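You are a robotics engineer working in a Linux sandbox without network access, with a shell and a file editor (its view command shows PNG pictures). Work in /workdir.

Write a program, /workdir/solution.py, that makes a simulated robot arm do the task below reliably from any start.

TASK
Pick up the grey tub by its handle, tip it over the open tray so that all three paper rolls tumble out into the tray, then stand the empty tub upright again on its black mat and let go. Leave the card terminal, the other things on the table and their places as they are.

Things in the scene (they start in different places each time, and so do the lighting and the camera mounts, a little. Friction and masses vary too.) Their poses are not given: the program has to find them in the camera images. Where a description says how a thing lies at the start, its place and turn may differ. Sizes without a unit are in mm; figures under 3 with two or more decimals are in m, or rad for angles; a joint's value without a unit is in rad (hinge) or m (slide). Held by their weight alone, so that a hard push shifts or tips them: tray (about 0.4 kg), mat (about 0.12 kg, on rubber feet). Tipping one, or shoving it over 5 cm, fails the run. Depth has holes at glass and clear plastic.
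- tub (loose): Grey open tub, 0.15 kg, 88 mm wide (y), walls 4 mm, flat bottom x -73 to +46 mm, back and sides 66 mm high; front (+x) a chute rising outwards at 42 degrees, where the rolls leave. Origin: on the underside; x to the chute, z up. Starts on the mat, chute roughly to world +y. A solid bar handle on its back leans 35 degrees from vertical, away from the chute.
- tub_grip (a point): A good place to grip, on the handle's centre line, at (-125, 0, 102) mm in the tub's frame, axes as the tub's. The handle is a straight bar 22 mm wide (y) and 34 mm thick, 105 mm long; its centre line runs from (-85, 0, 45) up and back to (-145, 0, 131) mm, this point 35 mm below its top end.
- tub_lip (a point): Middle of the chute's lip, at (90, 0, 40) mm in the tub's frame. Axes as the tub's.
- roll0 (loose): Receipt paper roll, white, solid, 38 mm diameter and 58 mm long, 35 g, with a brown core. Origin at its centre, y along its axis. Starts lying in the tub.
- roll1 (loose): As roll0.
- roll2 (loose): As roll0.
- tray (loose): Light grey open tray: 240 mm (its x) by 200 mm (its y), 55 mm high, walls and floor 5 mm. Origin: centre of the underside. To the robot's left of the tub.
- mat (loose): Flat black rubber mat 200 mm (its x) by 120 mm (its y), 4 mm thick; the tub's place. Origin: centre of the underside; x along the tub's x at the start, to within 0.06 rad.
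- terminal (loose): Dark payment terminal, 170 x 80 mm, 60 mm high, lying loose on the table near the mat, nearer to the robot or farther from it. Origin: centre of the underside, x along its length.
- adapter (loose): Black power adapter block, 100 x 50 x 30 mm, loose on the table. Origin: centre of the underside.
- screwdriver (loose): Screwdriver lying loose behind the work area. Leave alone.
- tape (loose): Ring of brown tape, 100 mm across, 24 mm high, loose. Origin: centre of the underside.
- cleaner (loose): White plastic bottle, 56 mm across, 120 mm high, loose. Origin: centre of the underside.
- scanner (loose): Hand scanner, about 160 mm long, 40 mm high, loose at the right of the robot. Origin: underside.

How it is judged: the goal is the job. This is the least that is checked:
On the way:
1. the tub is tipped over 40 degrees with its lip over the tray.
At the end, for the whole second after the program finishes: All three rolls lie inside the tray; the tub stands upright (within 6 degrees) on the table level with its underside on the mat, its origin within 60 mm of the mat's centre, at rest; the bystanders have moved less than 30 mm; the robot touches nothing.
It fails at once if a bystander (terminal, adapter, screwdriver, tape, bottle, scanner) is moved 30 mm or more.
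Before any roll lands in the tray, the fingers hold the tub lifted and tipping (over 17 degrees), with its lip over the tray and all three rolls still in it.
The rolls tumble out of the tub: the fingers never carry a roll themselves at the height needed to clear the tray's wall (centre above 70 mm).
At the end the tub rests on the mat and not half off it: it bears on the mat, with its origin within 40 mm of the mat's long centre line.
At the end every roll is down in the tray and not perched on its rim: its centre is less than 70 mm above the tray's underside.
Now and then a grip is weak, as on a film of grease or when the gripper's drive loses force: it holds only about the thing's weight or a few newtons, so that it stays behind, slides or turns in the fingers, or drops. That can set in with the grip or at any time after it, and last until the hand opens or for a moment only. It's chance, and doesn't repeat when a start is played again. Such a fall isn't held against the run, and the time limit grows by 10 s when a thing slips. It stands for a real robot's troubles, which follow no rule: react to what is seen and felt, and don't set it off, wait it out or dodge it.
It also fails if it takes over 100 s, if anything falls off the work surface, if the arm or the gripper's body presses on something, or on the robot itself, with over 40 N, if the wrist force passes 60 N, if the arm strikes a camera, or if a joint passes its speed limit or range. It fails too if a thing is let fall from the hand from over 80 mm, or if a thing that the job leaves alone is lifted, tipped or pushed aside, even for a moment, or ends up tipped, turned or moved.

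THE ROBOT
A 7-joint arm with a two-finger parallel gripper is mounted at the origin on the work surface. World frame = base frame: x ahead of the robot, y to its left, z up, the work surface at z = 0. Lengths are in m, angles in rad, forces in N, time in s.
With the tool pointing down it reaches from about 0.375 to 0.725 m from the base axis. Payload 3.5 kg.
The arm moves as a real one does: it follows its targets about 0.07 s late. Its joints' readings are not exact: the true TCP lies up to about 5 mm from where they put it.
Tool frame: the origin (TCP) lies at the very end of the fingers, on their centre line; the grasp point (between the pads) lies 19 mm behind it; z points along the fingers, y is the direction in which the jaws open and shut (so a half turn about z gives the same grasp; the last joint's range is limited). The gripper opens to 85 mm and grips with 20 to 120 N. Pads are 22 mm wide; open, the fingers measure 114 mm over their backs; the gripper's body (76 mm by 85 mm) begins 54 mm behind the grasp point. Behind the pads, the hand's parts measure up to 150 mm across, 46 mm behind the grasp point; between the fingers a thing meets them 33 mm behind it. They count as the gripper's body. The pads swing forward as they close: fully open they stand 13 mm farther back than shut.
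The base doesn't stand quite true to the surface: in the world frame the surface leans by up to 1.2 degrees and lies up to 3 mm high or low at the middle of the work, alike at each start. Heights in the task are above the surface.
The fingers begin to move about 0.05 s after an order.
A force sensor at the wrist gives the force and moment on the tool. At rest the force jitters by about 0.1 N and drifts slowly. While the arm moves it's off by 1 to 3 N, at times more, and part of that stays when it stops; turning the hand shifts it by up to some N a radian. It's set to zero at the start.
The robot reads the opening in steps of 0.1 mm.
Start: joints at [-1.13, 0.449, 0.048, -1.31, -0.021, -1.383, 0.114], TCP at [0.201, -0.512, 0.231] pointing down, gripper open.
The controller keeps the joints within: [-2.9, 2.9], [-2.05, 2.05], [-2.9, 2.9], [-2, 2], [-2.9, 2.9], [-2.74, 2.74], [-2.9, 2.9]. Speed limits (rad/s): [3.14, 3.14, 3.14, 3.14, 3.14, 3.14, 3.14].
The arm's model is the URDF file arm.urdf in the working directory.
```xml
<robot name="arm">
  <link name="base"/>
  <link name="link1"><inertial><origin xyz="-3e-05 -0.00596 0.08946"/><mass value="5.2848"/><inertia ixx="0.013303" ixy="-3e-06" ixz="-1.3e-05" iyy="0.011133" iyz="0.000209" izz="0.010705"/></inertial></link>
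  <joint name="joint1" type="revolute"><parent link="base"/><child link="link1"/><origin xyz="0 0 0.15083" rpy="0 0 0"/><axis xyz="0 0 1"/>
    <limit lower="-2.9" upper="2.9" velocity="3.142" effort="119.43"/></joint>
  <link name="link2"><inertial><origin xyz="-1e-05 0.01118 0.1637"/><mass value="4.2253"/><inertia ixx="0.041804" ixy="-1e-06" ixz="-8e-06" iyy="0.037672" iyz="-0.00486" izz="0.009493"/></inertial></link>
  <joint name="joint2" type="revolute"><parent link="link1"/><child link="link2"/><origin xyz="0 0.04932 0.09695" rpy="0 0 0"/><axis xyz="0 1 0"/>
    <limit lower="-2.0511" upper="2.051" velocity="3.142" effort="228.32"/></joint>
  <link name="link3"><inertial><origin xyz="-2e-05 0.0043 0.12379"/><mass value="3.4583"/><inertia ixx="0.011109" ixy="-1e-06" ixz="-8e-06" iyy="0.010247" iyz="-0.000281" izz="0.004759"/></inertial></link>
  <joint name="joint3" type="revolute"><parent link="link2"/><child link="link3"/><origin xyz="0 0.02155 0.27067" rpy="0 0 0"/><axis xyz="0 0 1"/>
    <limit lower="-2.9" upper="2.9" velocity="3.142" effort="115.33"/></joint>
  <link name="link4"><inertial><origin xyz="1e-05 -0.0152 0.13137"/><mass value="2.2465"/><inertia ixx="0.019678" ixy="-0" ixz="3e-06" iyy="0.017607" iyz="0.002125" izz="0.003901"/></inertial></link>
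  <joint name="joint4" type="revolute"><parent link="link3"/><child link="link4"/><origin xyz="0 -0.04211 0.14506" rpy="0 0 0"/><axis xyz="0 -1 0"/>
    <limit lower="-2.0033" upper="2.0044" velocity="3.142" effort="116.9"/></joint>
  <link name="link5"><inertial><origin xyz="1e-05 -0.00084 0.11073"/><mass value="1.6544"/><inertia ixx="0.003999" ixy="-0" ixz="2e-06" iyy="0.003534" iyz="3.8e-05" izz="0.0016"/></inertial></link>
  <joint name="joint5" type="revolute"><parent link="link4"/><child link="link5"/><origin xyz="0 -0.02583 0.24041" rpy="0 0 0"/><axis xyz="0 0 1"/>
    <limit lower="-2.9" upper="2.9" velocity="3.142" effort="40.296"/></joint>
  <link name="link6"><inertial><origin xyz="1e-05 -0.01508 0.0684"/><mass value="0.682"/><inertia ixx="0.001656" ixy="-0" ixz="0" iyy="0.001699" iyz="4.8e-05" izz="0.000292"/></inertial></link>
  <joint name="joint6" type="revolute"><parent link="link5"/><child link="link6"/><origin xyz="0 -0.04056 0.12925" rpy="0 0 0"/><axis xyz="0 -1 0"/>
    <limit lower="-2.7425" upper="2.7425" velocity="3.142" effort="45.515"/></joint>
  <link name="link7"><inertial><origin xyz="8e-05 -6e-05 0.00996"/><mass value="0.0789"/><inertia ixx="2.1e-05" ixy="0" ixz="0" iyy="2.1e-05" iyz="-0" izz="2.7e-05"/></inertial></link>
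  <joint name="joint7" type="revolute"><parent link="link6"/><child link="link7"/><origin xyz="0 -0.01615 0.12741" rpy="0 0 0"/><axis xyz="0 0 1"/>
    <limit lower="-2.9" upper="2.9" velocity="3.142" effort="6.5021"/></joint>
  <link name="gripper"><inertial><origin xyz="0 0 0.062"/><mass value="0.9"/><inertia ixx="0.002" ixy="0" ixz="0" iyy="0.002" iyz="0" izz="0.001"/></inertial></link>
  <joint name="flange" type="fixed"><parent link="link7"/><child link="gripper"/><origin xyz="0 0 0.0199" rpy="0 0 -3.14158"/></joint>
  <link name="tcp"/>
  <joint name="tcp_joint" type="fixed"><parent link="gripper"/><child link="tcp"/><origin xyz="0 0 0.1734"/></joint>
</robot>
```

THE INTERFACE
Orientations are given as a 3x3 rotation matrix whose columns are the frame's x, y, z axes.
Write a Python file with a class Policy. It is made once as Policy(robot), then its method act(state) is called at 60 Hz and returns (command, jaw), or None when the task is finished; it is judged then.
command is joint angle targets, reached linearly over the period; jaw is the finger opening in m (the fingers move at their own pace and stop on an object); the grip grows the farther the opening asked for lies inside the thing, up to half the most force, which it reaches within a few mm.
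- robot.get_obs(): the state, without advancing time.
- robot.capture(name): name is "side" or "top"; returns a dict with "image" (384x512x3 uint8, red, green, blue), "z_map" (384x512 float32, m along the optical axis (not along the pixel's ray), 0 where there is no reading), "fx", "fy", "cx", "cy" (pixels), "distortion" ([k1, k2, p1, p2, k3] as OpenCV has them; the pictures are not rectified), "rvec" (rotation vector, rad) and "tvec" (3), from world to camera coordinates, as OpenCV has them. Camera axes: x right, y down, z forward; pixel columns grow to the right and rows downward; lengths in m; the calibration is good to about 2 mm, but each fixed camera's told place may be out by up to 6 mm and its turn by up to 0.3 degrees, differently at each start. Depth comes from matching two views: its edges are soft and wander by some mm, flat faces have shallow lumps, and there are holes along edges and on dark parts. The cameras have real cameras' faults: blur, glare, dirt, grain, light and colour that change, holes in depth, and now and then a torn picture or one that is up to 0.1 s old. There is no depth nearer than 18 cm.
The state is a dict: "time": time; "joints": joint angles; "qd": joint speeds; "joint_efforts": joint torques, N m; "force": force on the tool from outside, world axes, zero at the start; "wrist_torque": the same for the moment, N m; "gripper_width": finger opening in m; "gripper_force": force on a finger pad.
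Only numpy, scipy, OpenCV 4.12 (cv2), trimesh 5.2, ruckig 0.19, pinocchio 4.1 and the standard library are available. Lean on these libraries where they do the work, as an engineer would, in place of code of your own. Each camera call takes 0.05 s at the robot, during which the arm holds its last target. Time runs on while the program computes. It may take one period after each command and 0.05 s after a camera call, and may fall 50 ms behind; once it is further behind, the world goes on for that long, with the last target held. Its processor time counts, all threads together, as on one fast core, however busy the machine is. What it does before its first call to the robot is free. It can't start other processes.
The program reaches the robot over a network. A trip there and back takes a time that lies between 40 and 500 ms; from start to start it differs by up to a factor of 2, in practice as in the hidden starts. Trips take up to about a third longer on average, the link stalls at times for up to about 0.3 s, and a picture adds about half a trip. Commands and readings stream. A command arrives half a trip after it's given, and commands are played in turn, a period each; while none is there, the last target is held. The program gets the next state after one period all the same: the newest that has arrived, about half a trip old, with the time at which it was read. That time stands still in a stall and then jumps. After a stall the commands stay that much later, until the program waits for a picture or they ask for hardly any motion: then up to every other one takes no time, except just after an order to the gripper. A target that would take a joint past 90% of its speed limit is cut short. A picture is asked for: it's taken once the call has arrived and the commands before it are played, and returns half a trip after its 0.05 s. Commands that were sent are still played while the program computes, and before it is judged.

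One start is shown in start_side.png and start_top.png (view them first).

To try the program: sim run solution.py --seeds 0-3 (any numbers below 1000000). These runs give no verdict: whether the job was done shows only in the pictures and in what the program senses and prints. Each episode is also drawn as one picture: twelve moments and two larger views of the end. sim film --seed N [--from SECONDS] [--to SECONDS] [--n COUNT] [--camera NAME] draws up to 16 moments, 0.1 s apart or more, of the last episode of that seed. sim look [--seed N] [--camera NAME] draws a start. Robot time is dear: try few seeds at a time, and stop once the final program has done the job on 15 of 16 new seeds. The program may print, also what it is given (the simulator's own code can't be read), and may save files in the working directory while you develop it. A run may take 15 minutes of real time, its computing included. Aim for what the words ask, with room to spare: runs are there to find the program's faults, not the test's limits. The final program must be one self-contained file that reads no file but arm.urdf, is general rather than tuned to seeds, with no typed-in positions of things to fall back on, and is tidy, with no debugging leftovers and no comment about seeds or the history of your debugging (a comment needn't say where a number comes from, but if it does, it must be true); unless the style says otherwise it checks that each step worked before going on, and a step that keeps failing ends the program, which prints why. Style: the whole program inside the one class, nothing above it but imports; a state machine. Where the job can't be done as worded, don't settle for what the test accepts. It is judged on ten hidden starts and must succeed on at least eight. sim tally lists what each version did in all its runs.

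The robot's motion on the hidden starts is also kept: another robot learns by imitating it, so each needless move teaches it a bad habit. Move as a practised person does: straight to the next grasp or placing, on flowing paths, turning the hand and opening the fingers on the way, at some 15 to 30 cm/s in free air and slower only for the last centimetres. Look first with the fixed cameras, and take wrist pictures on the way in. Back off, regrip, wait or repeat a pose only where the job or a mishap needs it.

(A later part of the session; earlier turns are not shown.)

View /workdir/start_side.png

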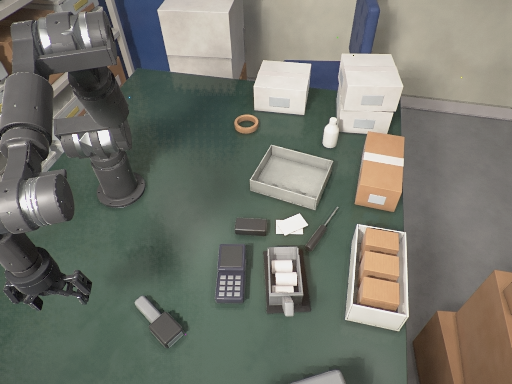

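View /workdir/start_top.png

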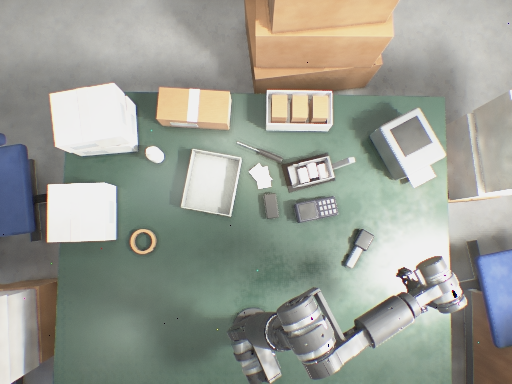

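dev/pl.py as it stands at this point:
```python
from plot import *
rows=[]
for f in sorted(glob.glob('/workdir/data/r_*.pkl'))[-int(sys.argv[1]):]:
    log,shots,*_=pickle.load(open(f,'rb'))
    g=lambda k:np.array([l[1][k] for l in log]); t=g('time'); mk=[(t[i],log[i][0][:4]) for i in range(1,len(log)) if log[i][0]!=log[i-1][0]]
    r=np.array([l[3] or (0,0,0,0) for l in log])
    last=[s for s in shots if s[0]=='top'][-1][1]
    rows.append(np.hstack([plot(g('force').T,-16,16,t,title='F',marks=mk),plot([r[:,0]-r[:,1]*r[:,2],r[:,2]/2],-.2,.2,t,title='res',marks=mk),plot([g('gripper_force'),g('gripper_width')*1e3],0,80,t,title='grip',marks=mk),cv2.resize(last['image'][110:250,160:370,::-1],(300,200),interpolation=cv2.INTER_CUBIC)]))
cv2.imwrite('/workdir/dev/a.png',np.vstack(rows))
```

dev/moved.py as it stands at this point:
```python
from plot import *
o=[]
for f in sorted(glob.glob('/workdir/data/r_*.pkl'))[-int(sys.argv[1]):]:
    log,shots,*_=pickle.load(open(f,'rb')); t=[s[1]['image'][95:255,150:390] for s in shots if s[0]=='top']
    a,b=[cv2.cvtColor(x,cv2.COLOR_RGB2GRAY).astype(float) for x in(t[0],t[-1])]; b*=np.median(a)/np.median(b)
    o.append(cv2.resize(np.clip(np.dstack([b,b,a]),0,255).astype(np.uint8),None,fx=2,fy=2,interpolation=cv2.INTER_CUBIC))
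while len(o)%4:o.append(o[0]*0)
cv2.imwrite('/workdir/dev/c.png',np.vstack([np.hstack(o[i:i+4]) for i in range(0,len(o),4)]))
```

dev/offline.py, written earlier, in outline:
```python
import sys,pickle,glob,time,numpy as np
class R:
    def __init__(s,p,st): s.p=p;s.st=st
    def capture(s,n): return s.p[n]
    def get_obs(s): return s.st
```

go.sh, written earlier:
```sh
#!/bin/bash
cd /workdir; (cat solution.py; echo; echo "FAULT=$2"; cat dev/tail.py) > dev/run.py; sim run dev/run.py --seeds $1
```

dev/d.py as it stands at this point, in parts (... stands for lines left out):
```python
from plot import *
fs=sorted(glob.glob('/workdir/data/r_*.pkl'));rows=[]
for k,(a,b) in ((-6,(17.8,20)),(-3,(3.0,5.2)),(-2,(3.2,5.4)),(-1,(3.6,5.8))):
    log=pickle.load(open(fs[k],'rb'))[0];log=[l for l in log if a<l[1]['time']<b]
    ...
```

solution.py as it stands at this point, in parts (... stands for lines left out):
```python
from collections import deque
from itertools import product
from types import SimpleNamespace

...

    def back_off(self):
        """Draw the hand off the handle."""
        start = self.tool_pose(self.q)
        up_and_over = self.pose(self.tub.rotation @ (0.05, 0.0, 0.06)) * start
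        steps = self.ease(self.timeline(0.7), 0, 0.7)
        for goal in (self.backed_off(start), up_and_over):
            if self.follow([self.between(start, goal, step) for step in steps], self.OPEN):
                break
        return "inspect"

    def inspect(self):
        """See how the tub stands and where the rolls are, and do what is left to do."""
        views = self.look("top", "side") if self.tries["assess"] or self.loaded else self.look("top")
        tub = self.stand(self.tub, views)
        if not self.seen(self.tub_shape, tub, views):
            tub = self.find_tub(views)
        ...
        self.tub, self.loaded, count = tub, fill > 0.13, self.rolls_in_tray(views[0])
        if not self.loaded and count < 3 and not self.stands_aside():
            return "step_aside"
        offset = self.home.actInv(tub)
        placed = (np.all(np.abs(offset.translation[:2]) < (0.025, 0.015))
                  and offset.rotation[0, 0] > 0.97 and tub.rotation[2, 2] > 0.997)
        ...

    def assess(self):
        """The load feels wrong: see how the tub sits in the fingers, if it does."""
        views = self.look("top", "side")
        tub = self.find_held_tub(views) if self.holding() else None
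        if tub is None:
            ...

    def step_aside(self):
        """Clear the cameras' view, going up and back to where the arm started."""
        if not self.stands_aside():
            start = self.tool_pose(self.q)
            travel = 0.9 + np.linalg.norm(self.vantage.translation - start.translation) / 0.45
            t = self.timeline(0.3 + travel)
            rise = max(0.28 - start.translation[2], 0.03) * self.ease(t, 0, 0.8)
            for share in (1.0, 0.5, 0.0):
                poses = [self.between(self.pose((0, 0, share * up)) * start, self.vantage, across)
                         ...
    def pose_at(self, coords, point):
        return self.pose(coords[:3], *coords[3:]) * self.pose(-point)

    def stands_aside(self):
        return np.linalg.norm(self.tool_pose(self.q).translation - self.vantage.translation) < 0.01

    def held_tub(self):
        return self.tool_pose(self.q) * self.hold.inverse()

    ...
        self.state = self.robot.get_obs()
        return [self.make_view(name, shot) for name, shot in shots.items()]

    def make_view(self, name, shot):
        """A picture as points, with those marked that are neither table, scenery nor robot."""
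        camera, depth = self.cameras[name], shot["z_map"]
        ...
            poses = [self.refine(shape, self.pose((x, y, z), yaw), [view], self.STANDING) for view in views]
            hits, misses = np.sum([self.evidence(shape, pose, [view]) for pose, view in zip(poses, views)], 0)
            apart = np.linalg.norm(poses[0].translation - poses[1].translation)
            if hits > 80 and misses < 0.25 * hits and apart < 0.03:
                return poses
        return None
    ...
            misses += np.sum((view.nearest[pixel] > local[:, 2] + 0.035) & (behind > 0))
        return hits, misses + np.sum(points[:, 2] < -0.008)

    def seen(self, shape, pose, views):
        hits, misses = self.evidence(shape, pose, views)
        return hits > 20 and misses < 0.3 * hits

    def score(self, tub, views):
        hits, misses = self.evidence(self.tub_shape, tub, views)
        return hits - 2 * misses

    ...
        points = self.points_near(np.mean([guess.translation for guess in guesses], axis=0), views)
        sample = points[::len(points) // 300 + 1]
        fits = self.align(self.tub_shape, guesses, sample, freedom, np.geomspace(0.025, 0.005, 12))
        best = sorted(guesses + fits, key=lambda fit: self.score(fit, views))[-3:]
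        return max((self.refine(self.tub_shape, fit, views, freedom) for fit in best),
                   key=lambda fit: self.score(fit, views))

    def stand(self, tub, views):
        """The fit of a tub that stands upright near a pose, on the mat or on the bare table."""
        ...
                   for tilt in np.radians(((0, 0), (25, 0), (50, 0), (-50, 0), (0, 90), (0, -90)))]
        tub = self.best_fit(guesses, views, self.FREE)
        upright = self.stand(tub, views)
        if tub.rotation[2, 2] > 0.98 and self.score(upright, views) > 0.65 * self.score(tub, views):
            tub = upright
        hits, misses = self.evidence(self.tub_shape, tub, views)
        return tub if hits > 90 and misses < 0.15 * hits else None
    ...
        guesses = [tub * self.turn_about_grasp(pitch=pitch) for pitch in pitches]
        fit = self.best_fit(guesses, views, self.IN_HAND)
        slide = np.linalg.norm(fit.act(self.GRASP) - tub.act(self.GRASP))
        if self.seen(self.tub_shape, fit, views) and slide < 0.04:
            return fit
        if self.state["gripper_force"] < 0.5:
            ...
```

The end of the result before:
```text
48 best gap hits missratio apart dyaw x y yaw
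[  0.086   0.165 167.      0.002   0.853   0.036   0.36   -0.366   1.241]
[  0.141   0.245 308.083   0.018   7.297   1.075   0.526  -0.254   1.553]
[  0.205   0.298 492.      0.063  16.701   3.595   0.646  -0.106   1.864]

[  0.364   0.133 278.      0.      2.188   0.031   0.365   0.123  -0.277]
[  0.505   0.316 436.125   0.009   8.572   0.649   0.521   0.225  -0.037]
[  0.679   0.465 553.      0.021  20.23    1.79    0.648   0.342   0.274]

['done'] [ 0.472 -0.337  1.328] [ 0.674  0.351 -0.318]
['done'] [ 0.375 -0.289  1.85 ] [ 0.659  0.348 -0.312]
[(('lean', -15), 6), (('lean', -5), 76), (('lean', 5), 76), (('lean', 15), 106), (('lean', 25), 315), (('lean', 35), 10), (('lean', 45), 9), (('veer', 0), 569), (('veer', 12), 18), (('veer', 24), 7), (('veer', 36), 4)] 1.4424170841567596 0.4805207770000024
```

```bash
cd /workdir; sed -i 's/apart < 0.03:/apart < 0.04:/' solution.py; dev/go.sh 37 "('pour',2.25,99,-14)"; dev/go.sh 38 "('pour',2.6,99,-8)"; dev/go.sh 41-42 None; cd dev; python3 pl.py 4; cp a.png b.png; python3 moved.py 4
```

View /workdir/dev/b.png

View /workdir/dev/c.png

```text
seed 37: ran (32.95 s, 0.88 s of it while the program computed)
  peaks (forces smoothed over 0.04 s; joint_speed as a share of its limit): {'wrist_N': 4.28, 'joint_speed': 0.39}
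  printed:
      0.00 survey
      0.00 reach
      3.37 grip
      4.10 pour
      fault on 6.27
      7.53 assess
    The tub is pitched 69 degrees; the grip is loose.
      8.59 put_down
      9.48 land
      12.90 release
      13.37 back_off
      14.07 inspect
        tub [ 0.237  0.029 -0.004  0.451 -0.     0.   ] False
      15.17 step_aside
      18.18 inspect
        tub [ 0.232  0.027 -0.004  0.459 -0.     0.   ] False
      19.27 reach
      22.33 grip
      23.04 bring_back
      25.47 release
      25.89 back_off
      26.65 inspect
        tub [ 0.012  0.     0.     0.018 -0.     0.   ] False
      27.69 step_aside
      30.18 inspect
    Stopped: the tub is empty and back, but 2 rolls show in the tray
        tub [ 0.012  0.     0.     0.02  -0.     0.   ] False
seed 37 drawn, picture: /workdir/pics/film_53_37.png
1 run
seed 38: ran (18.37 s, 0.81 s of it while the program computed)
  peaks (forces smoothed over 0.04 s; joint_speed as a share of its limit): {'wrist_N': 3.94, 'joint_speed': 0.46}
  printed:
      0.00 survey
      0.00 reach
      3.23 grip
      3.89 pour
      fault on 6.48
      7.88 emptied
      7.88 bring_back
      9.97 assess
    The tub is pitched 7 degrees; the grip is firm.
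      11.21 bring_back
      12.18 assess
    The tub is pitched 4 degrees; the grip is loose.
      13.30 haul
      13.30 land
      14.46 release
      14.88 back_off
      15.59 inspect
    Done: three rolls in the tray, the empty tub on its mat.
        tub [-0.001  0.005  0.     0.035 -0.     0.   ] False
seed 38 drawn, picture: /workdir/pics/film_54_38.png
1 run
seed 41: ran (15.9 s, 0.57 s of it while the program computed)
  peaks (forces smoothed over 0.04 s; joint_speed as a share of its limit): {'wrist_N': 5.35, 'joint_speed': 0.32}
  printed:
      0.00 survey
      0.00 reach
      2.75 grip
      3.67 pour
      4.23 assess
    The tub is pitched 2 degrees; the grip is firm.
      5.17 pour
      9.28 emptied
      9.28 bring_back
      12.35 release
      12.78 back_off
      13.49 inspect
    Done: three rolls in the tray, the empty tub on its mat.
        tub [-0.001 -0.002  0.     0.017 -0.     0.   ] False
seed 42: ran (20.24 s, 0.71 s of it while the program computed)
  peaks (forces smoothed over 0.04 s; joint_speed as a share of its limit): {'wrist_N': 12.09, 'joint_speed': 0.37}
  printed:
      0.00 survey
      0.00 reach
      3.27 grip
      3.88 pour
      6.41 assess
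    The tub is pitched 20 degrees; the grip is loose.
      7.22 pour
      10.33 emptied
      10.33 haul
      13.03 assess
    The tub is pitched 56 degrees; the grip is loose.
      13.82 haul
      13.82 land
      16.61 release
      17.07 back_off
      17.77 inspect
    Done: three rolls in the tray, the empty tub on its mat.
        tub [-0.003  0.002  0.     0.024 -0.     0.   ] False
seed 41 drawn, picture: /workdir/pics/film_56_41.png
seed 42 drawn, picture: /workdir/pics/film_56_42.png
2 run
```

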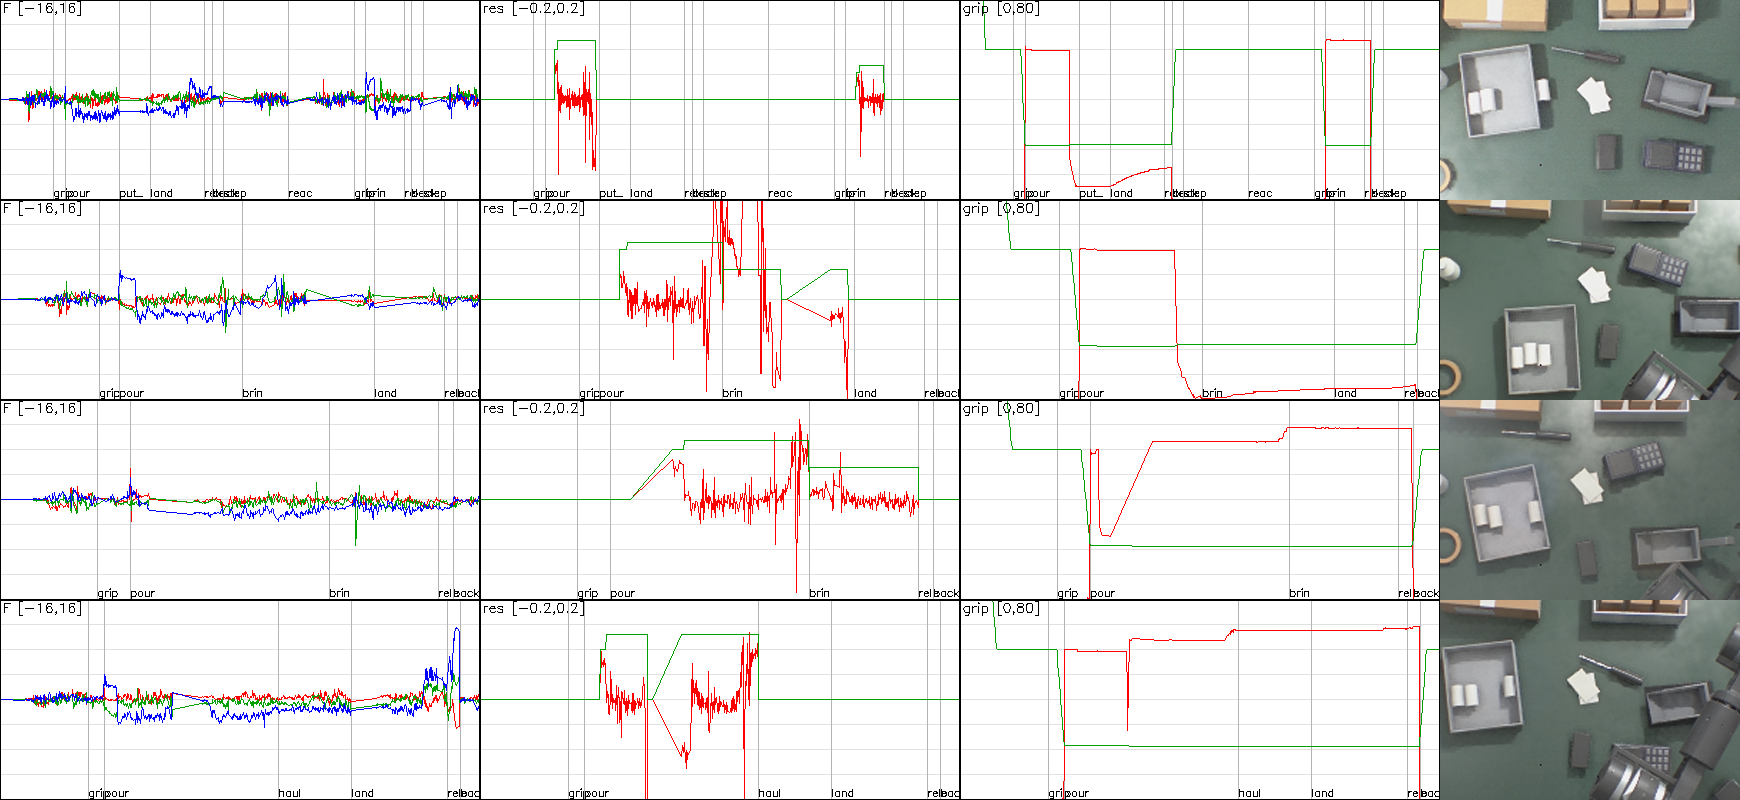

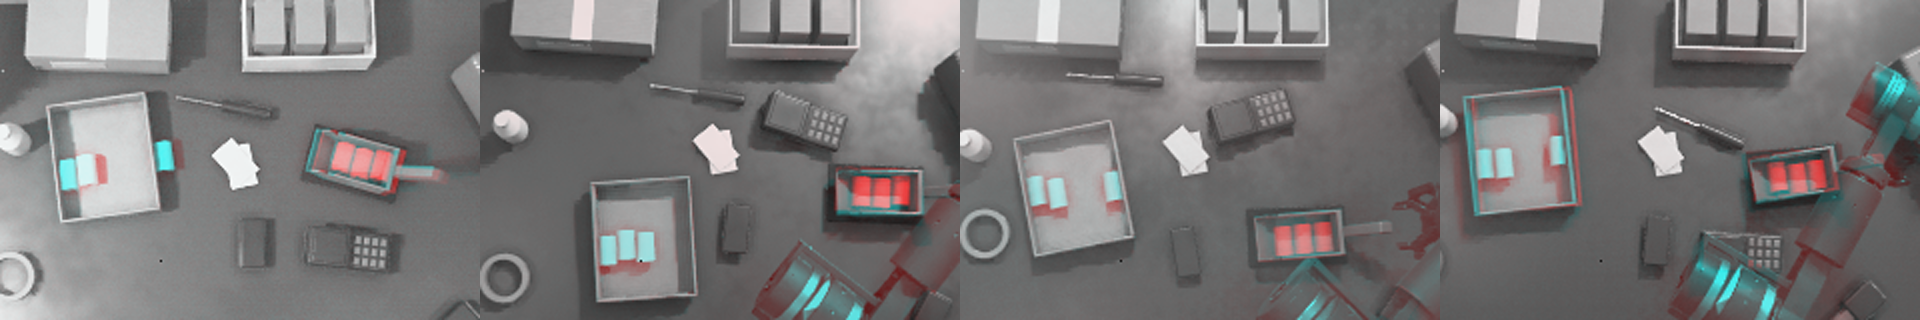

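```bash
cd /workdir; python3 - <<'E'
s=open('solution.py').read()
def sub(a,b,new):
    global s
    i=s.index(a);j=s.index(b,i);s=s[:i]+new+s[j:]
def rep(a,b,n=1):
    global s
    assert s.count(a)==n,(a,s.count(a)); s=s.replace(a,b)
sub('''        views = self.look("top", "side") if''','''        offset = self.home''','''        views = self.look_again() if self.tries["assess"] or self.loaded else self.look("top")
        tub = self.stand(self.tub, views)
        if not self.seen(tub, views):
            tub = self.find_tub(views)
        if tub is None:
            return "step_aside"
        count, fill = self.rolls_in_tray(views[0]), self.fill(tub, views[0])
        self.tub, self.loaded = tub, fill is not None and fill > 0.13
        if not self.loaded and count < 3 and (fill is None or not self.tries["step_aside"]):
            return "step_aside"
''')
rep('''        views = self.look("top", "side")
        tub = self.find_held''','''        views = self.look_again()
        tub = self.find_held''')
rep('''    def seen(self, shape, pose, views):
        hits, misses = self.evidence(shape, pose, views)
''','''    def seen(self, tub, views):
        hits, misses = self.evidence(self.tub_shape, tub, views)
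''')
rep("self.seen(self.tub_shape, fit, views)","self.seen(fit, views)")
rep('''    def make_view(self''','''    def look_again(self):
        """Both cameras' views after a mishap, in which the tray may have been nudged."""
        views = self.look("top", "side")
        whole = [SimpleNamespace(**{**vars(view), "raised": view.valid & (view.points[..., 2] > 0.012)})
                 for view in views]
        points = self.points_near(self.tray.translation, whole)
        tray = self.align(self.tray_shape, [self.tray], points, self.STANDING, np.geomspace(0.015, 0.004, 14))[0]
        if self.score(self.tray_shape, tray, whole) > self.score(self.tray_shape, self.tray, whole) + 20:
            self.tray = tray
            self.ground = np.maximum(self.ground, self.TRAY_HEIGHT * self.tray_cells(0.015))
        return views

    def make_view(self''')
rep('''    def score(self, tub, views):
        hits, misses = self.evidence(self.tub_shape, tub, views)''','''    def score(self, shape, pose, views):
        hits, misses = self.evidence(shape, pose, views)''')
rep('''        best = sorted(guesses + fits, key=lambda fit: self.score(fit, views))[-3:]
        return max((self.refine(self.tub_shape, fit, views, freedom) for fit in best),
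                   key=lambda fit: self.score(fit, views))
''','''        score = partial(self.score, self.tub_shape, views=views)
        best = sorted(guesses + fits, key=score)[-3:]
        return max((self.refine(self.tub_shape, fit, views, freedom) for fit in best), key=score)
''')
rep('''        if tub.rotation[2, 2] > 0.98 and self.score(upright, views) > 0.65 * self.score(tub, views):
''','''        if (tub.rotation[2, 2] > 0.98 and
                self.score(self.tub_shape, upright, views) > 0.65 * self.score(self.tub_shape, tub, views)):
''')
rep("from itertools","from functools import partial\nfrom itertools")
sub("    def stands_aside","    def held_tub","")
rep('''        if not self.stands_aside():
            start = self.tool_pose(self.q)
            travel = 0.9 + np.linalg.norm(self.vantage.translation - start.translation) / 0.45
''','''        start = self.tool_pose(self.q)
        distance = np.linalg.norm(self.vantage.translation - start.translation)
        if distance > 0.01:
            travel = 0.9 + distance / 0.45
''')
open('solution.py','w').write(s)
E
cat > dev/tr.py <<'E'
from offline import *
for f in sorted(glob.glob('/workdir/data/r_*.pkl'))[6:]:
    log,shots,fits,FAULT,*_=pickle.load(open(f,'rb'))
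    r=R({s[0]:s[1] for s in shots[:2]},log[0][1]);P=Policy(r);P.sense(log[0][1]);P.survey();prev=2;t0=P.tray;o=[]
    for n,X in fits:
        if n-prev==2:
            r.p={s[0]:s[1] for s in shots[prev:n]};r.st=shots[n-1][2];P.q=r.st['joints'];v=P.look_again();o.append((np.round(P.coords(t0.actInv(P.tray),np.zeros(3))[[0,1,3]]*1e3).tolist(),P.rolls_in_tray(v[0])))
        prev=n
    print(FAULT,*o)
E
OMP_NUM_THREADS=1 python3 dev/tr.py; cat solution.py
```

```text
('pour', 0.1, 99, 22.3) ([0.0, 0.0, 0.0], 1) ([0.0, 0.0, 0.0], 1) ([0.0, 0.0, 0.0], 1)
('pour', 1.2, 99, 22.3) ([0.0, 0.0, 0.0], 0)
('pour', 0.1, 99, 22.15) ([0.0, 0.0, 0.0], 0)
('pour', 1.2, 99, 22.15) ([0.0, 0.0, 0.0], 0)
('pour', 2.8, 99, 22.15) ([0.0, 0.0, 0.0], 1) ([0.0, 0.0, 0.0], 0)
('bring_back', 1.5, 99, 22.15) ([0.0, 0.0, 0.0], 3) ([0.0, 0.0, 0.0], 3)
('pour', 1.0, 99, 22.03) ([0.0, 0.0, 0.0], 0)
('pour', 2.7, 99, 22.03) ([0.0, 0.0, 0.0], 2) ([0.0, 0.0, 0.0], 3)
('bring_back', 0.0, 99, 22.06) ([0.0, 0.0, 0.0], 1) ([0.0, 0.0, 0.0], 5) ([0.0, 0.0, 0.0], 4)
('bring_back', 1.5, 0.25, 22.06) ([0.0, 0.0, 0.0], 3)
('pour', 2.6, 99, -10) ([0.0, 0.0, 0.0], 0) ([0.0, 0.0, 0.0], 3) ([0.0, 0.0, 0.0], 3) ([0.0, 0.0, 0.0], 3)
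('bring_back', 0.8, 99, -9) ([0.0, 0.0, 0.0], 4) ([0.0, 0.0, 0.0], 3)
('pour', 0.0, 99, -12) ([0.0, 0.0, 0.0], 0) ([0.0, 0.0, 0.0], 0) ([0.0, 0.0, 0.0], 3)
('pour', 1.7, 99, -12) ([0.0, 0.0, 0.0], 1) ([0.0, 0.0, 0.0], 0) ([0.0, 0.0, 0.0], 0)
('pour', 2.15, 99, -14) ([0.0, 0.0, 0.0], 0) ([0.0, 0.0, 0.0], 0) ([0.0, 0.0, 0.0], 0) ([0.0, 0.0, 0.0], 1)
('bring_back', 0.9, 0.12, 22.15) ([0.0, 0.0, 0.0], 3) ([0.0, 0.0, 0.0], 3) ([0.0, 0.0, 0.0], 3)
('pour', 1.0, 0.1, 22.15) ([0.0, 0.0, 0.0], 0) ([0.0, 0.0, 0.0], 3)
('pour', 2.25, 99, -14) ([0.0, 0.0, 0.0], 2) ([0.0, 0.0, 0.0], 2) ([0.0, 0.0, 0.0], 2) ([0.0, 0.0, 0.0], 2) ([0.0, 0.0, 0.0], 2)
('pour', 2.6, 99, -8) ([0.0, 0.0, 0.0], 3) ([0.0, 0.0, 0.0], 3) ([0.0, 0.0, 0.0], 3)
None ([0.0, 0.0, 0.0], 1) ([0.0, 0.0, 0.0], 3)
None ([0.0, 14.0, 20.0], 3) ([2.0, 14.0, 36.0], 4) ([2.0, 14.0, 36.0], 4)
from collections import deque
from functools import partial
from itertools import product
from types import SimpleNamespace

import cv2
import numpy as np
import pinocchio as pin
import trimesh
from scipy import ndimage
from scipy.interpolate import CubicSpline
from scipy.spatial import cKDTree
from scipy.spatial.transform import Rotation


class Policy:
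    """Pours the rolls from the tub into the tray and stands the tub back on its mat.

    A state machine: each state is a method that checks the step before it, may queue one
    motion and returns the next state.

        survey > reach > grip > pour > bring_back > release > back_off > inspect > done

    The wrist moment tells when the tub turns in the fingers. `assess` then looks at it and
    goes on, or has it put down (`haul`, `put_down`, `land`); `inspect` finds the tub again
    and picks up whatever is left of the job.

    Poses are in the table's frame: the base frame levelled to the surface. A tub's pitch is
    positive with the chute down. `hold` is the tool's pose in the tub's frame.
    """

    RATE = 60
    TIME_LIMIT = 90.0
    MAX_TRIES = {"survey": 4, "reach": 6, "assess": 8, "step_aside": 4}

    # Shapes as boxes: centre (mm), size (mm), pitch (degrees).
    TUB_BOXES = (
        ((-13.5, 0, 2), (119, 88, 4), 0), ((-71, 0, 33), (4, 88, 66), 0),
        ((-13.5, 42, 33), (119, 4, 66), 0), ((-13.5, -42, 33), (119, 4, 66), 0),
        ((66.7, 0, 21.5), (60, 88, 4), -42),
        ((58.6, 42, 30.4), (60, 4, 28), -42), ((58.6, -42, 30.4), (60, 4, 28), -42),
        ((-115, 0, 88), (34, 22, 105), -35))
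    TRAY_BOXES = (
        ((117.5, 0, 27.5), (5, 200, 55), 0), ((-117.5, 0, 27.5), (5, 200, 55), 0),
        ((0, 97.5, 27.5), (240, 5, 55), 0), ((0, -97.5, 27.5), (240, 5, 55), 0))
    TRAY_INSIDE = np.array([0.115, 0.095])
    TRAY_HEIGHT = 0.055
    MAT_HEIGHT = 0.004
    ROLL_VOLUME = 7.8e-5                        # of a lying roll and the space under it

    # Points of the tub.
    LIP = np.array([0.090, 0.0, 0.040])
    KNEE = np.array([0.046, 0.0, 0.0])          # where the chute leaves the bottom
    GRASP = np.array([-0.1335, 0.0, 0.1146])    # 20 mm down the handle, which clears the palm
    MASS_CENTRE = np.array([-0.010, 0.0, 0.025])

    # The hand.
    PAD_DEPTH = 0.019
    SENSOR = np.array([0.0, 0.0, -0.1734])
    HAND_CENTRE = np.array([0.0, 0.0, -0.100])
    HAND_MASS = 0.99                            # as the wrist sensor feels it
    OPEN, SHUT = 0.060, 0.0
    LEANS = np.radians((25, 15, 5, 35, -5, -15, 45))    # back from the tub's vertical, best first
    ARM_JOINTS = [0, 1, 3, 4, 5, 6]             # joint 3 rests, so a pose has one solution

    # Motion.
    KNOT = 0.05
    TOOL_SPEED, JOINT_SPEED = 0.32, 1.6
    STANDOFF = 0.07
    CLEARANCE, POUR_CLEARANCE = 0.028, 0.016
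    LIP_INSET = 0.036                           # from the near wall, to leave the rolls room
    LIP_LEAD = 0.040                            # farther in at first, should the tub swing back
    POUR_PITCH, STEEP_PITCH = np.radians(60), np.radians(75)
    SPILL_PITCH = np.radians(27)                # the rolls stay in up to here
    HANG_PITCH = np.radians(55)                 # of a tub that swings freely from the fingers

    # Touch.
    ROLLS_MASS = 0.11
    MOMENT_SLACK = 0.06
    CONTACT_FORCE = 12.0
    GRIP_FORCE = 35.0                           # with less the loaded tub may turn
    FINGER_TIME = 1.5

    # The height map of the area in front of the robot.
    MAP_ORIGIN, MAP_SHAPE, CELL = np.array([0.10, -0.64]), (160, 256), 0.005
    MIDDLE = np.array([0.5, 0.0, 0.0])

    # What a fit may change, in the thing's own frame: x, y, z, roll, pitch, yaw.
    STANDING, IN_HAND, FREE = [0, 1, 5], [0, 1, 2, 4], [0, 1, 2, 3, 4, 5]

    def __init__(self, robot):
        self.robot = robot
        self.arm = pin.buildModelFromUrdf("arm.urdf")
        self.kin = self.arm.createData()
        self.tcp = self.arm.getFrameId("tcp")
        self.tub_shape = self.make_shape(self.TUB_BOXES, hollow=(0.062, 0.033, 0.022))
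        self.tray_shape = self.make_shape(self.TRAY_BOXES, hollow=(0.1, 0.08, 0.03))
        self.tub_stencils = [self.tub_stencil(a) for a in np.radians(np.arange(54, 127, 8))]
        self.tray_stencils = [self.tray_stencil(a) for a in np.radians(np.arange(-30, 31, 6))]
        self.underside = np.array([(x, y, self.floor_height(x))
                                   for x in (*np.linspace(-0.073, 0.046, 7), 0.061, 0.076, 0.09)
                                   for y in np.linspace(-0.044, 0.044, 5)])
        self.cells = self.MAP_ORIGIN + self.CELL * (np.dstack(np.indices(self.MAP_SHAPE)) + 0.5)

        self.cameras = {}
        self.table = pin.SE3.Identity()
        self.home = self.tub = self.tray = self.hold = self.pour_pose = None
        self.start_heights = self.ground = None
        self.vantage = self.picked_from = None

        self.state = self.q = None
        self.jaw = self.OPEN
        self.path = deque()
        self.guard = None
        self.forces, self.grips = deque(maxlen=5), deque(maxlen=4)
        self.moments = deque(maxlen=14)
        self.mass = (0.0, 0.0)
        self.weighed = False
        self.loaded, self.poured, self.loose = True, False, False
        self.tries = dict.fromkeys(self.MAX_TRIES, 0)
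        self.phase, self.repeats = "survey", 0

    def act(self, state):
        self.sense(state)
        alarm = self.guard and self.guard()
        if alarm:
            self.brake()
            self.guard, self.phase, self.repeats = None, alarm, 0
        while not self.path:
            if self.phase == "done":
                return None
            following = self.enter(self.phase)
            self.phase, self.repeats = following, self.repeats + 1 if following == self.phase else 0
        self.q, self.jaw = self.path.popleft()
        return self.q, self.jaw

    def enter(self, phase):
        self.guard = None
        if phase in self.tries:
            self.tries[phase] += 1
            if self.tries[phase] > self.MAX_TRIES[phase]:
                return self.give_up(f"the step '{phase}' was needed too often")
        if self.state["time"] > self.TIME_LIMIT:
            return self.give_up("out of time")
        return getattr(self, phase)()

    @staticmethod
    def give_up(reason):
        print("Stopped:", reason)
        return "done"

    # ------------------------------------------------------------------ states of the job

    def survey(self):
        """Find the table, the tub, the tray and whatever is in the way."""
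        shots = {name: self.robot.capture(name) for name in ("top", "side")}
        if not self.calibrate(shots):
            return "survey"
        views = [self.make_view(name, shot) for name, shot in shots.items()]
        heights = self.height_map(views[0])
        tubs = self.locate(self.tub_shape, self.tub_stencils, heights, self.MAT_HEIGHT, views)
        trays = self.locate(self.tray_shape, self.tray_stencils, np.minimum(heights, 0.04), 0.0, views)
        if not (tubs and trays):
            print("The cameras do not show the", "tray." if tubs else "tub.")
            return "survey"
        self.home = self.tub = self.between(*tubs, 0.5)
        self.tray = self.between(*trays, 0.5)
        for camera, pose in zip(self.cameras.values(), tubs):
            camera.pose.translation += self.tub.translation - pose.translation
        self.remember_scene(views, heights)
        self.vantage = self.tool_pose(self.q)
        self.mass = (0.2, 0.32)
        return "reach"

    def reach(self):
        """Swing the hand over and slide it down the handle, in one move."""
        plan = self.plan_job(self.tub) or self.plan_job(self.tub, level_return=False)
        if not plan:
            return self.give_up("the tub's handle cannot be reached the way it lies")
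        self.hold, self.pour_pose = plan
        start, goal = self.tool_pose(self.q), self.tub * self.hold
        above = self.backed_off(goal)
        travel = 0.7 + np.linalg.norm(above.translation - start.translation) / 0.45
        t = self.timeline(travel + 0.4)
        poses = [self.between(start, above, across) * self.pose((0, 0, self.STANDOFF * down))
                 for across, down in zip(self.ease(t, 0, travel), self.ease(t, travel - 0.6, 1.0))]
        if not self.follow(poses, self.OPEN):
            return self.give_up("no path to the handle")
        self.guard = lambda: self.pressing() and "back_off"
        return "grip"

    def grip(self):
        """Close the fingers until they are felt to have the handle."""
        if self.holding() and self.state["gripper_force"] > self.GRIP_FORCE:
            self.weighed = self.loose = False
            self.picked_from = self.held_tub().translation
            return "pour" if self.loaded else "bring_back"
        if self.repeats > self.FINGER_TIME * self.RATE or self.state["gripper_width"] < 0.012:
            print("No firm grip on the handle.")
            return "release"
        self.path.append((self.q, self.SHUT))
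        return "grip"

    def pour(self):
        """Lift, carry low to the tray and tip the tub about its lip."""
        if not self.carry(self.pour_route(self.held_tub(), self.pour_pose)):
            return "put_down"
        self.watch_load()
        return "emptied"

    def emptied(self):
        if not self.holding():
            return "assess"
        self.loaded, self.poured = False, True
        self.mass = (self.empty_mass(), self.empty_mass() + 0.025)
        return "haul" if self.loose else "bring_back"

    def bring_back(self):
        """Level the tub on the way back and stand it where it stood."""
        if not self.carry(self.return_route(self.held_tub())):
            return "haul"
        self.watch_load()
        self.tub = self.home
        return "release"

    def release(self):
        """Open the fingers until they are felt to be off the handle."""
        if self.state["gripper_width"] > 0.026 and self.jaw == self.OPEN:
            return "back_off"
        if self.repeats > 2 * self.FINGER_TIME * self.RATE:
            return self.give_up("the fingers do not open")
        self.path.append((self.q, self.OPEN))
        return "release"

    def back_off(self):
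        """Draw the hand off the handle."""
        start = self.tool_pose(self.q)
        up_and_over = self.pose(self.tub.rotation @ (0.05, 0.0, 0.06)) * start
        steps = self.ease(self.timeline(0.7), 0, 0.7)
        for goal in (self.backed_off(start), up_and_over):
            if self.follow([self.between(start, goal, step) for step in steps], self.OPEN):
                break
        return "inspect"

    def inspect(self):
        """See how the tub stands and where the rolls are, and do what is left to do."""
        views = self.look_again() if self.tries["assess"] or self.loaded else self.look("top")
        tub = self.stand(self.tub, views)
        if not self.seen(tub, views):
            tub = self.find_tub(views)
        if tub is None:
            return "step_aside"
        count, fill = self.rolls_in_tray(views[0]), self.fill(tub, views[0])
        self.tub, self.loaded = tub, fill is not None and fill > 0.13
        if not self.loaded and count < 3 and (fill is None or not self.tries["step_aside"]):
            return "step_aside"
        offset = self.home.actInv(tub)
        placed = (np.all(np.abs(offset.translation[:2]) < (0.025, 0.015))
                  and offset.rotation[0, 0] > 0.97 and tub.rotation[2, 2] > 0.997)
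        if self.loaded or not placed:
            self.mass = (0.14, 0.32) if self.loaded else (0.11, 0.19)
            return "reach"
        if count < 3:
            return self.give_up(f"the tub is empty and back, but {count} rolls show in the tray")
        print("Done: three rolls in the tray, the empty tub on its mat.")
        return "done"

    # ------------------------------------------------------------------ states after a mishap

    def assess(self):
        """The load feels wrong: see how the tub sits in the fingers, if it does."""
        views = self.look_again()
        tub = self.find_held_tub(views) if self.holding() else None
        if tub is None:
            print("The tub has left the fingers.")
            return "step_aside"
        self.hold = tub.actInv(self.tool_pose(self.q))
        lip = self.coords(tub, self.LIP)
        lever = (tub.act(self.MASS_CENTRE) - tub.act(self.GRASP))[:2]
        load = 9.81 * self.mass[0] * np.dot(lever, (np.cos(lip[3]), np.sin(lip[3])))
        moment, per_kg = self.wrist_moment(self.state, np.zeros(7))
        self.loose = (load < 0.1 or moment - self.mass[0] * per_kg < -0.35 * load
                      or self.state["gripper_force"] < self.GRIP_FORCE)
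        print(f"The tub is pitched {np.degrees(lip[4]):.0f} degrees; the grip is",
              "loose." if self.loose else "firm.")
        if not self.loaded:
            return "haul" if self.loose else "bring_back"
        return "put_down" if self.loose and not self.over_tray(lip) else "pour"

    def haul(self):
        """Take the empty tub to the mat the way it hangs, which even a weak grip can do."""
        start = self.coords(self.held_tub(), self.KNEE)
        goal = self.landing_start(self.coords(self.home, self.KNEE), self.HANG_PITCH)
        self.tub = self.home
        if np.linalg.norm(goal[:2] - start[:2]) < 0.06:
            return "land"
< truncated lines 318-651 >
...s, np.ones_like(depth)])
            told = pin.SE3(pin.exp3(np.array(shot["rvec"])), np.array(shot["tvec"])).inverse()
            points = self.moved(told, (rays * depth[..., None])[::2, ::2].reshape(-1, 3)) - self.MIDDLE
            points = points[np.all(np.abs(points) < (0.3, 0.45, 0.03), axis=1)]
            if len(points) < 1000:
                print(f"The {name} camera does not show the table.")
                return False
            basis, flat = np.c_[points[:, :2], np.ones(len(points))], slice(None)
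            for limit in (0.015, 0.008, 0.006, 0.006):
                plane = np.linalg.lstsq(basis[flat], points[flat, 2], rcond=None)[0]
                flat = np.abs(basis @ plane - points[:, 2]) < limit
            leans.append(plane[:2])
            self.cameras[name] = SimpleNamespace(lens=lens, distortion=distortion, rays=rays,
                                                 scenery=np.inf, pose=self.surface(*plane).actInv(told))
        self.table = self.surface(*np.mean(leans, axis=0), 0.0)
        return True

    def surface(self, slope_x, slope_y, height):
        return self.pose(self.MIDDLE + (0, 0, height), 0, -slope_x, slope_y) * self.pose(-self.MIDDLE)

    def look(self, *names):
        shots = {name: self.robot.capture(name) for name in names}
        self.state = self.robot.get_obs()
        return [self.make_view(name, shot) for name, shot in shots.items()]

    def look_again(self):
        """Both cameras' views after a mishap, in which the tray may have been nudged."""
        views = self.look("top", "side")
        whole = [SimpleNamespace(**{**vars(view), "raised": view.valid & (view.points[..., 2] > 0.012)})
                 for view in views]
        points = self.points_near(self.tray.translation, whole)
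        tray = self.align(self.tray_shape, [self.tray], points, self.STANDING, np.geomspace(0.015, 0.004, 14))[0]
        if self.score(self.tray_shape, tray, whole) > self.score(self.tray_shape, self.tray, whole) + 20:
            self.tray = tray
            self.ground = np.maximum(self.ground, self.TRAY_HEIGHT * self.tray_cells(0.015))
        return views

    def make_view(self, name, shot):
        """A picture as points, with those marked that are neither table, scenery nor robot."""
        camera, depth = self.cameras[name], shot["z_map"]
        points = self.moved(camera.pose, camera.rays * depth[..., None])
        x, y, z = points.transpose(2, 0, 1)
        far = self.MAP_ORIGIN + self.CELL * np.array(self.MAP_SHAPE)
        valid = ((depth > 0) & (z > -0.03) & (x > self.MAP_ORIGIN[0]) & (x < far[0])
                 & (y > self.MAP_ORIGIN[1]) & (y < far[1]))
        robot = (depth > 0) & (z > 0.05)
        robot[robot] = self.on_robot(points[robot])
        valid &= cv2.dilate(robot.astype(np.uint8), np.ones((7, 7), np.uint8)) == 0
        raised = valid & (z > 0.012) & (depth < camera.scenery - 0.015)
        nearest = cv2.erode(np.where(depth > 0, depth, 9).astype(np.float32), np.ones((3, 3), np.uint8))
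        return SimpleNamespace(camera=camera, depth=depth, nearest=nearest,
                               points=points, valid=valid, raised=raised)

    def on_robot(self, points):
        x, y, z = self.moved(self.tool_pose(self.q).inverse(), points).T
        fingers = (z < 0.005) & (z > -0.05) & (np.abs(x) < 0.018) & (np.abs(y) < 0.065)
        hand = (z <= -0.05) & (z > -0.17) & (np.abs(x) < 0.055) & (np.abs(y) < 0.085)
        wrist = (z <= -0.17) & (np.hypot(x, y) < 0.13)
        return fingers | hand | wrist | (points[:, 2] > 0.32) | (np.hypot(*points[:, :2].T) < 0.2)

    def cell_of(self, points):
        index = np.floor((points[..., :2] - self.MAP_ORIGIN) / self.CELL).astype(int)
        return tuple(np.moveaxis(np.clip(index, 0, np.array(self.MAP_SHAPE) - 1), -1, 0))

    def look_up(self, grid, points):
        return grid[self.cell_of(points)]

    def height_map(self, view):
        points = view.points[view.valid]
        index = np.ravel_multi_index(self.cell_of(points), self.MAP_SHAPE)
        total, count = (cv2.GaussianBlur(np.bincount(index, weights, np.prod(self.MAP_SHAPE))
                                         .reshape(self.MAP_SHAPE).astype(np.float32), (0, 0), 1.0)
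                        for weights in (np.minimum(points[:, 2], 0.16), None))
        return total / (count + 1e-3)

    @staticmethod
    def in_plan(pose, points):
        return (points[..., :2] - pose.translation[:2]) @ pose.rotation[:2, :2]

    def under_tub(self, points):
        x, y = np.moveaxis(self.in_plan(self.tub, points), -1, 0)
        return (((np.abs(x - 0.008) < 0.1) & (np.abs(y) < 0.062))
                | ((np.abs(x + 0.12) < 0.065) & (np.abs(y) < 0.035)))

    def remember_scene(self, views, heights):
        """Keep what stays put: as depth, to tell new things from it, and as ground to clear."""
        for view in views:
            view.camera.scenery = np.where(view.valid & ~self.under_tub(view.points), view.nearest, np.inf)
            view.camera.scenery[view.depth == 0] = view.nearest[view.depth == 0]
        self.start_heights = heights
        things = ndimage.maximum_filter(np.where(self.under_tub(self.cells), 0, heights), 5)
        self.ground = np.maximum(things, self.TRAY_HEIGHT * self.tray_cells(0.015))

    def tray_cells(self, margin):
        return np.all(np.abs(self.in_plan(self.tray, self.cells)) < self.TRAY_INSIDE + margin, axis=-1)

    def rolls_in_tray(self, view):
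        """Counted by the volume that has appeared, so that rolls on top of each other count too."""
        gain = (self.height_map(view) - self.start_heights)[self.tray_cells(0.005)]
        return int(round(gain[gain > 0.004].sum() * self.CELL ** 2 / self.ROLL_VOLUME))

    def fill(self, tub, view):
        """The share of the tub's floor that rolls cover, or None if too little of it shows."""
        x, y, z = self.moved(tub.inverse(), view.points[view.valid]).T
        above = (z - self.floor_height(x))[(np.abs(x - 0.005) < 0.062) & (np.abs(y) < 0.024) & (z < 0.06)]
        above = above[above > -0.015]
        return np.mean(above > 0.025) if len(above) > 150 else None

    # ------------------------------------------------------------------ finding things

    @staticmethod
    def make_shape(boxes, hollow):
        """Points on a thing's surface, and the half size of the hollow where its contents lie."""
        mesh = trimesh.util.concatenate([
            trimesh.creation.box(np.array(size) / 1000, trimesh.transformations.compose_matrix(
                angles=(0, np.radians(pitch), 0), translate=np.array(centre) / 1000))
            for centre, size, pitch in boxes])
        points, faces = trimesh.sample.sample_surface(mesh, 12000, seed=0)
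        return SimpleNamespace(points=np.array(points), normals=np.array(mesh.face_normals[faces]),
                               tree=cKDTree(points), hollow=np.array(hollow))

    def stencil_grid(self, yaw):
        grid = self.CELL * (np.dstack(np.indices((77, 77))) - 38)
        return (grid @ self.pose((0, 0, 0), yaw).rotation[:2, :2]).transpose(2, 0, 1)

    def tub_stencil(self, yaw):
        """The loaded tub as the height map shows it, and the cells that count."""
        x, y = self.stencil_grid(yaw)
        body = np.maximum(np.abs(x - 0.0085) - 0.0815, np.abs(y) - 0.044)
        handle = np.maximum(np.abs(x + 0.114) - 0.045, np.abs(y) - 0.011)
        heights = np.where(handle < 0, np.minimum(-0.018 - 1.2 * x, 0.135), 0.04 * (body < 0))
        return yaw, ndimage.gaussian_filter(heights, 1), np.minimum(body, handle) < 0.02

    def tray_stencil(self, yaw):
        """The tray's thin rim, which the depth camera shows at about half its height."""
        rim = (np.abs(self.stencil_grid(yaw).T).transpose(1, 0, 2) - self.TRAY_INSIDE - 0.0025).max(-1)
        return yaw, ndimage.gaussian_filter(0.03 * (np.abs(rim) < 0.005), 1), (rim < 0.012) & (rim > -0.06)

    def locate(self, shape, stencils, heights, z, views):
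        """A standing thing's pose by each camera, from the best stencil match that both bear out."""
        matches = []
        for yaw, stencil, mask in stencils:
            stencil, mask = (stencil * mask).astype(np.float32), mask.astype(np.float32)
            misfit = (cv2.matchTemplate(heights ** 2, mask, cv2.TM_CCORR)
                      - 2 * cv2.matchTemplate(heights, stencil, cv2.TM_CCORR)) / np.sum(stencil ** 2)
            least, _, (column, row), _ = cv2.minMaxLoc(misfit)
            matches.append((least, yaw, *self.cells[row + len(mask) // 2, column + len(mask) // 2]))
        for _, yaw, x, y in sorted(matches)[:4]:
            poses = [self.refine(shape, self.pose((x, y, z), yaw), [view], self.STANDING) for view in views]
            hits, misses = np.sum([self.evidence(shape, pose, [view]) for pose, view in zip(poses, views)], 0)
            apart = np.linalg.norm(poses[0].translation - poses[1].translation)
            if hits > 80 and misses < 0.25 * hits and apart < 0.04:
                return poses
        return None

    @staticmethod
    def align(shape, poses, points, freedom, scales):
        """Robust point-to-plane ICP, for many starting poses at once."""
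        turns = np.array([pose.rotation for pose in poses])
        places = np.array([pose.translation for pose in poses])
        damping = np.diag((1.0, 1.0, 1.0, 0.005, 0.005, 0.005))[np.ix_(freedom, freedom)]
        for scale in scales:
            local = (points - places[:, None]) @ turns
            gap, index = shape.tree.query(local, distance_upper_bound=3 * scale)
            gap[np.all(np.abs(local - (0, 0, 0.035)) < shape.hollow, axis=-1)] = np.inf
            index = np.minimum(index, len(shape.points) - 1)
            normals = shape.normals[index]
            errors = np.sum((local - shape.points[index]) * normals, axis=-1, keepdims=True)
            jacobian = np.concatenate([normals, np.cross(local, normals)], axis=-1)[..., freedom]
            weighted = (jacobian / (1 + (gap[..., None] / scale) ** 2)).transpose(0, 2, 1)
            steps = np.zeros((len(poses), 6))
            steps[:, freedom] = np.linalg.solve(weighted @ jacobian + damping, weighted @ errors)[..., 0]
            places += (turns @ steps[:, :3, None])[..., 0]
            turns = turns @ Rotation.from_rotvec(steps[:, 3:]).as_matrix()
        return [pin.SE3(turn, place) for turn, place in zip(turns, places)]

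    @staticmethod
    def points_near(place, views, radius=0.23):
        points = np.vstack([view.points[view.raised] for view in views])
        return points[np.linalg.norm(points - place, axis=1) < radius]

    def refine(self, shape, pose, views, freedom):
        points = self.points_near(pose.translation, views)
        return self.align(shape, [pose], points, freedom, [0.008] * 5 + [0.004] * 7)[0]

    def evidence(self, shape, pose, views):
        """How many of a shape's points the cameras see in place, and how many they see through."""
        points, normals = self.moved(pose, shape.points[:1000]), shape.normals[:1000] @ pose.rotation.T
        hits = misses = 0
        for view in views:
            camera = view.camera
            facing = np.sum((camera.pose.translation - points) * normals, axis=1) > 0.2
            local = self.moved(camera.pose.inverse(), points[facing])
            pixels = cv2.projectPoints(local, np.zeros(3), np.zeros(3), camera.lens, camera.distortion)[0]
            pixel = tuple(np.clip(np.rint(pixels[:, 0, ::-1]), 0, np.array(view.depth.shape) - 1).astype(int).T)
            behind = view.depth[pixel] - local[:, 2]        # blur puts thin walls too far away
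            hits += np.sum(view.raised[pixel] & (behind > -0.012) & (behind < 0.02))
            misses += np.sum((view.nearest[pixel] > local[:, 2] + 0.035) & (behind > 0))
        return hits, misses + np.sum(points[:, 2] < -0.008)

    def seen(self, tub, views):
        hits, misses = self.evidence(self.tub_shape, tub, views)
        return hits > 20 and misses < 0.3 * hits

    def score(self, shape, pose, views):
        hits, misses = self.evidence(shape, pose, views)
        return hits - 2 * misses

    def best_fit(self, guesses, views, freedom):
        points = self.points_near(np.mean([guess.translation for guess in guesses], axis=0), views)
        sample = points[::len(points) // 300 + 1]
        fits = self.align(self.tub_shape, guesses, sample, freedom, np.geomspace(0.025, 0.005, 12))
        score = partial(self.score, self.tub_shape, views=views)
        best = sorted(guesses + fits, key=score)[-3:]
        return max((self.refine(self.tub_shape, fit, views, freedom) for fit in best), key=score)

    def stand(self, tub, views):
        """The fit of a tub that stands upright near a pose, on the mat or on the bare table."""
        on_mat = np.all(np.abs(self.in_plan(self.home, tub.translation)) < (0.1, 0.06))
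        level = self.pose((*tub.translation[:2], self.MAT_HEIGHT * on_mat), self.coords(tub, self.KNEE)[3])
        guesses = [level * self.turn_about_grasp(yaw=yaw) for yaw in np.radians((0, -12, 12))]
        return self.best_fit(guesses, views, self.STANDING)

    def find_tub(self, views):
        """The tub's pose wherever and however it lies, or None."""
        points = self.points_near(self.MIDDLE, views, 0.6)
        if len(points) < 200:
            return None
        sample = points[::len(points) // 500 + 1]
        crowd = max(cKDTree(sample).query_ball_point(sample, 0.1), key=len)
        centre = sample[crowd].mean(0)
        guesses = [self.pose(centre, yaw, *tilt) * self.pose((0.03, 0, -0.05))
                   for yaw in np.radians(np.arange(0, 360, 20))
                   for tilt in np.radians(((0, 0), (25, 0), (50, 0), (-50, 0), (0, 90), (0, -90)))]
        tub = self.best_fit(guesses, views, self.FREE)
        upright = self.stand(tub, views)
        if (tub.rotation[2, 2] > 0.98 and
                self.score(self.tub_shape, upright, views) > 0.65 * self.score(self.tub_shape, tub, views)):
            tub = upright
        hits, misses = self.evidence(self.tub_shape, tub, views)
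        return tub if hits > 90 and misses < 0.15 * hits else None

    def find_held_tub(self, views):
        """The tub's pose in the fingers, or None. Felt but unseen, it has swung as far as it could."""
        tub = self.held_tub()
        pitches = np.radians(np.arange(-10, 80, 5)) - self.coords(tub, self.KNEE)[4]
        guesses = [tub * self.turn_about_grasp(pitch=pitch) for pitch in pitches]
        fit = self.best_fit(guesses, views, self.IN_HAND)
        slide = np.linalg.norm(fit.act(self.GRASP) - tub.act(self.GRASP))
        if self.seen(fit, views) and slide < 0.04:
            return fit
        if self.state["gripper_force"] < 0.5:
            return None
        return next(guess for guess in guesses[2:]
                    if self.moved(guess, self.underside)[:, 2].min() < self.MAT_HEIGHT
                    or self.coords(guess, self.KNEE)[4] > self.HANG_PITCH - 0.01)
```

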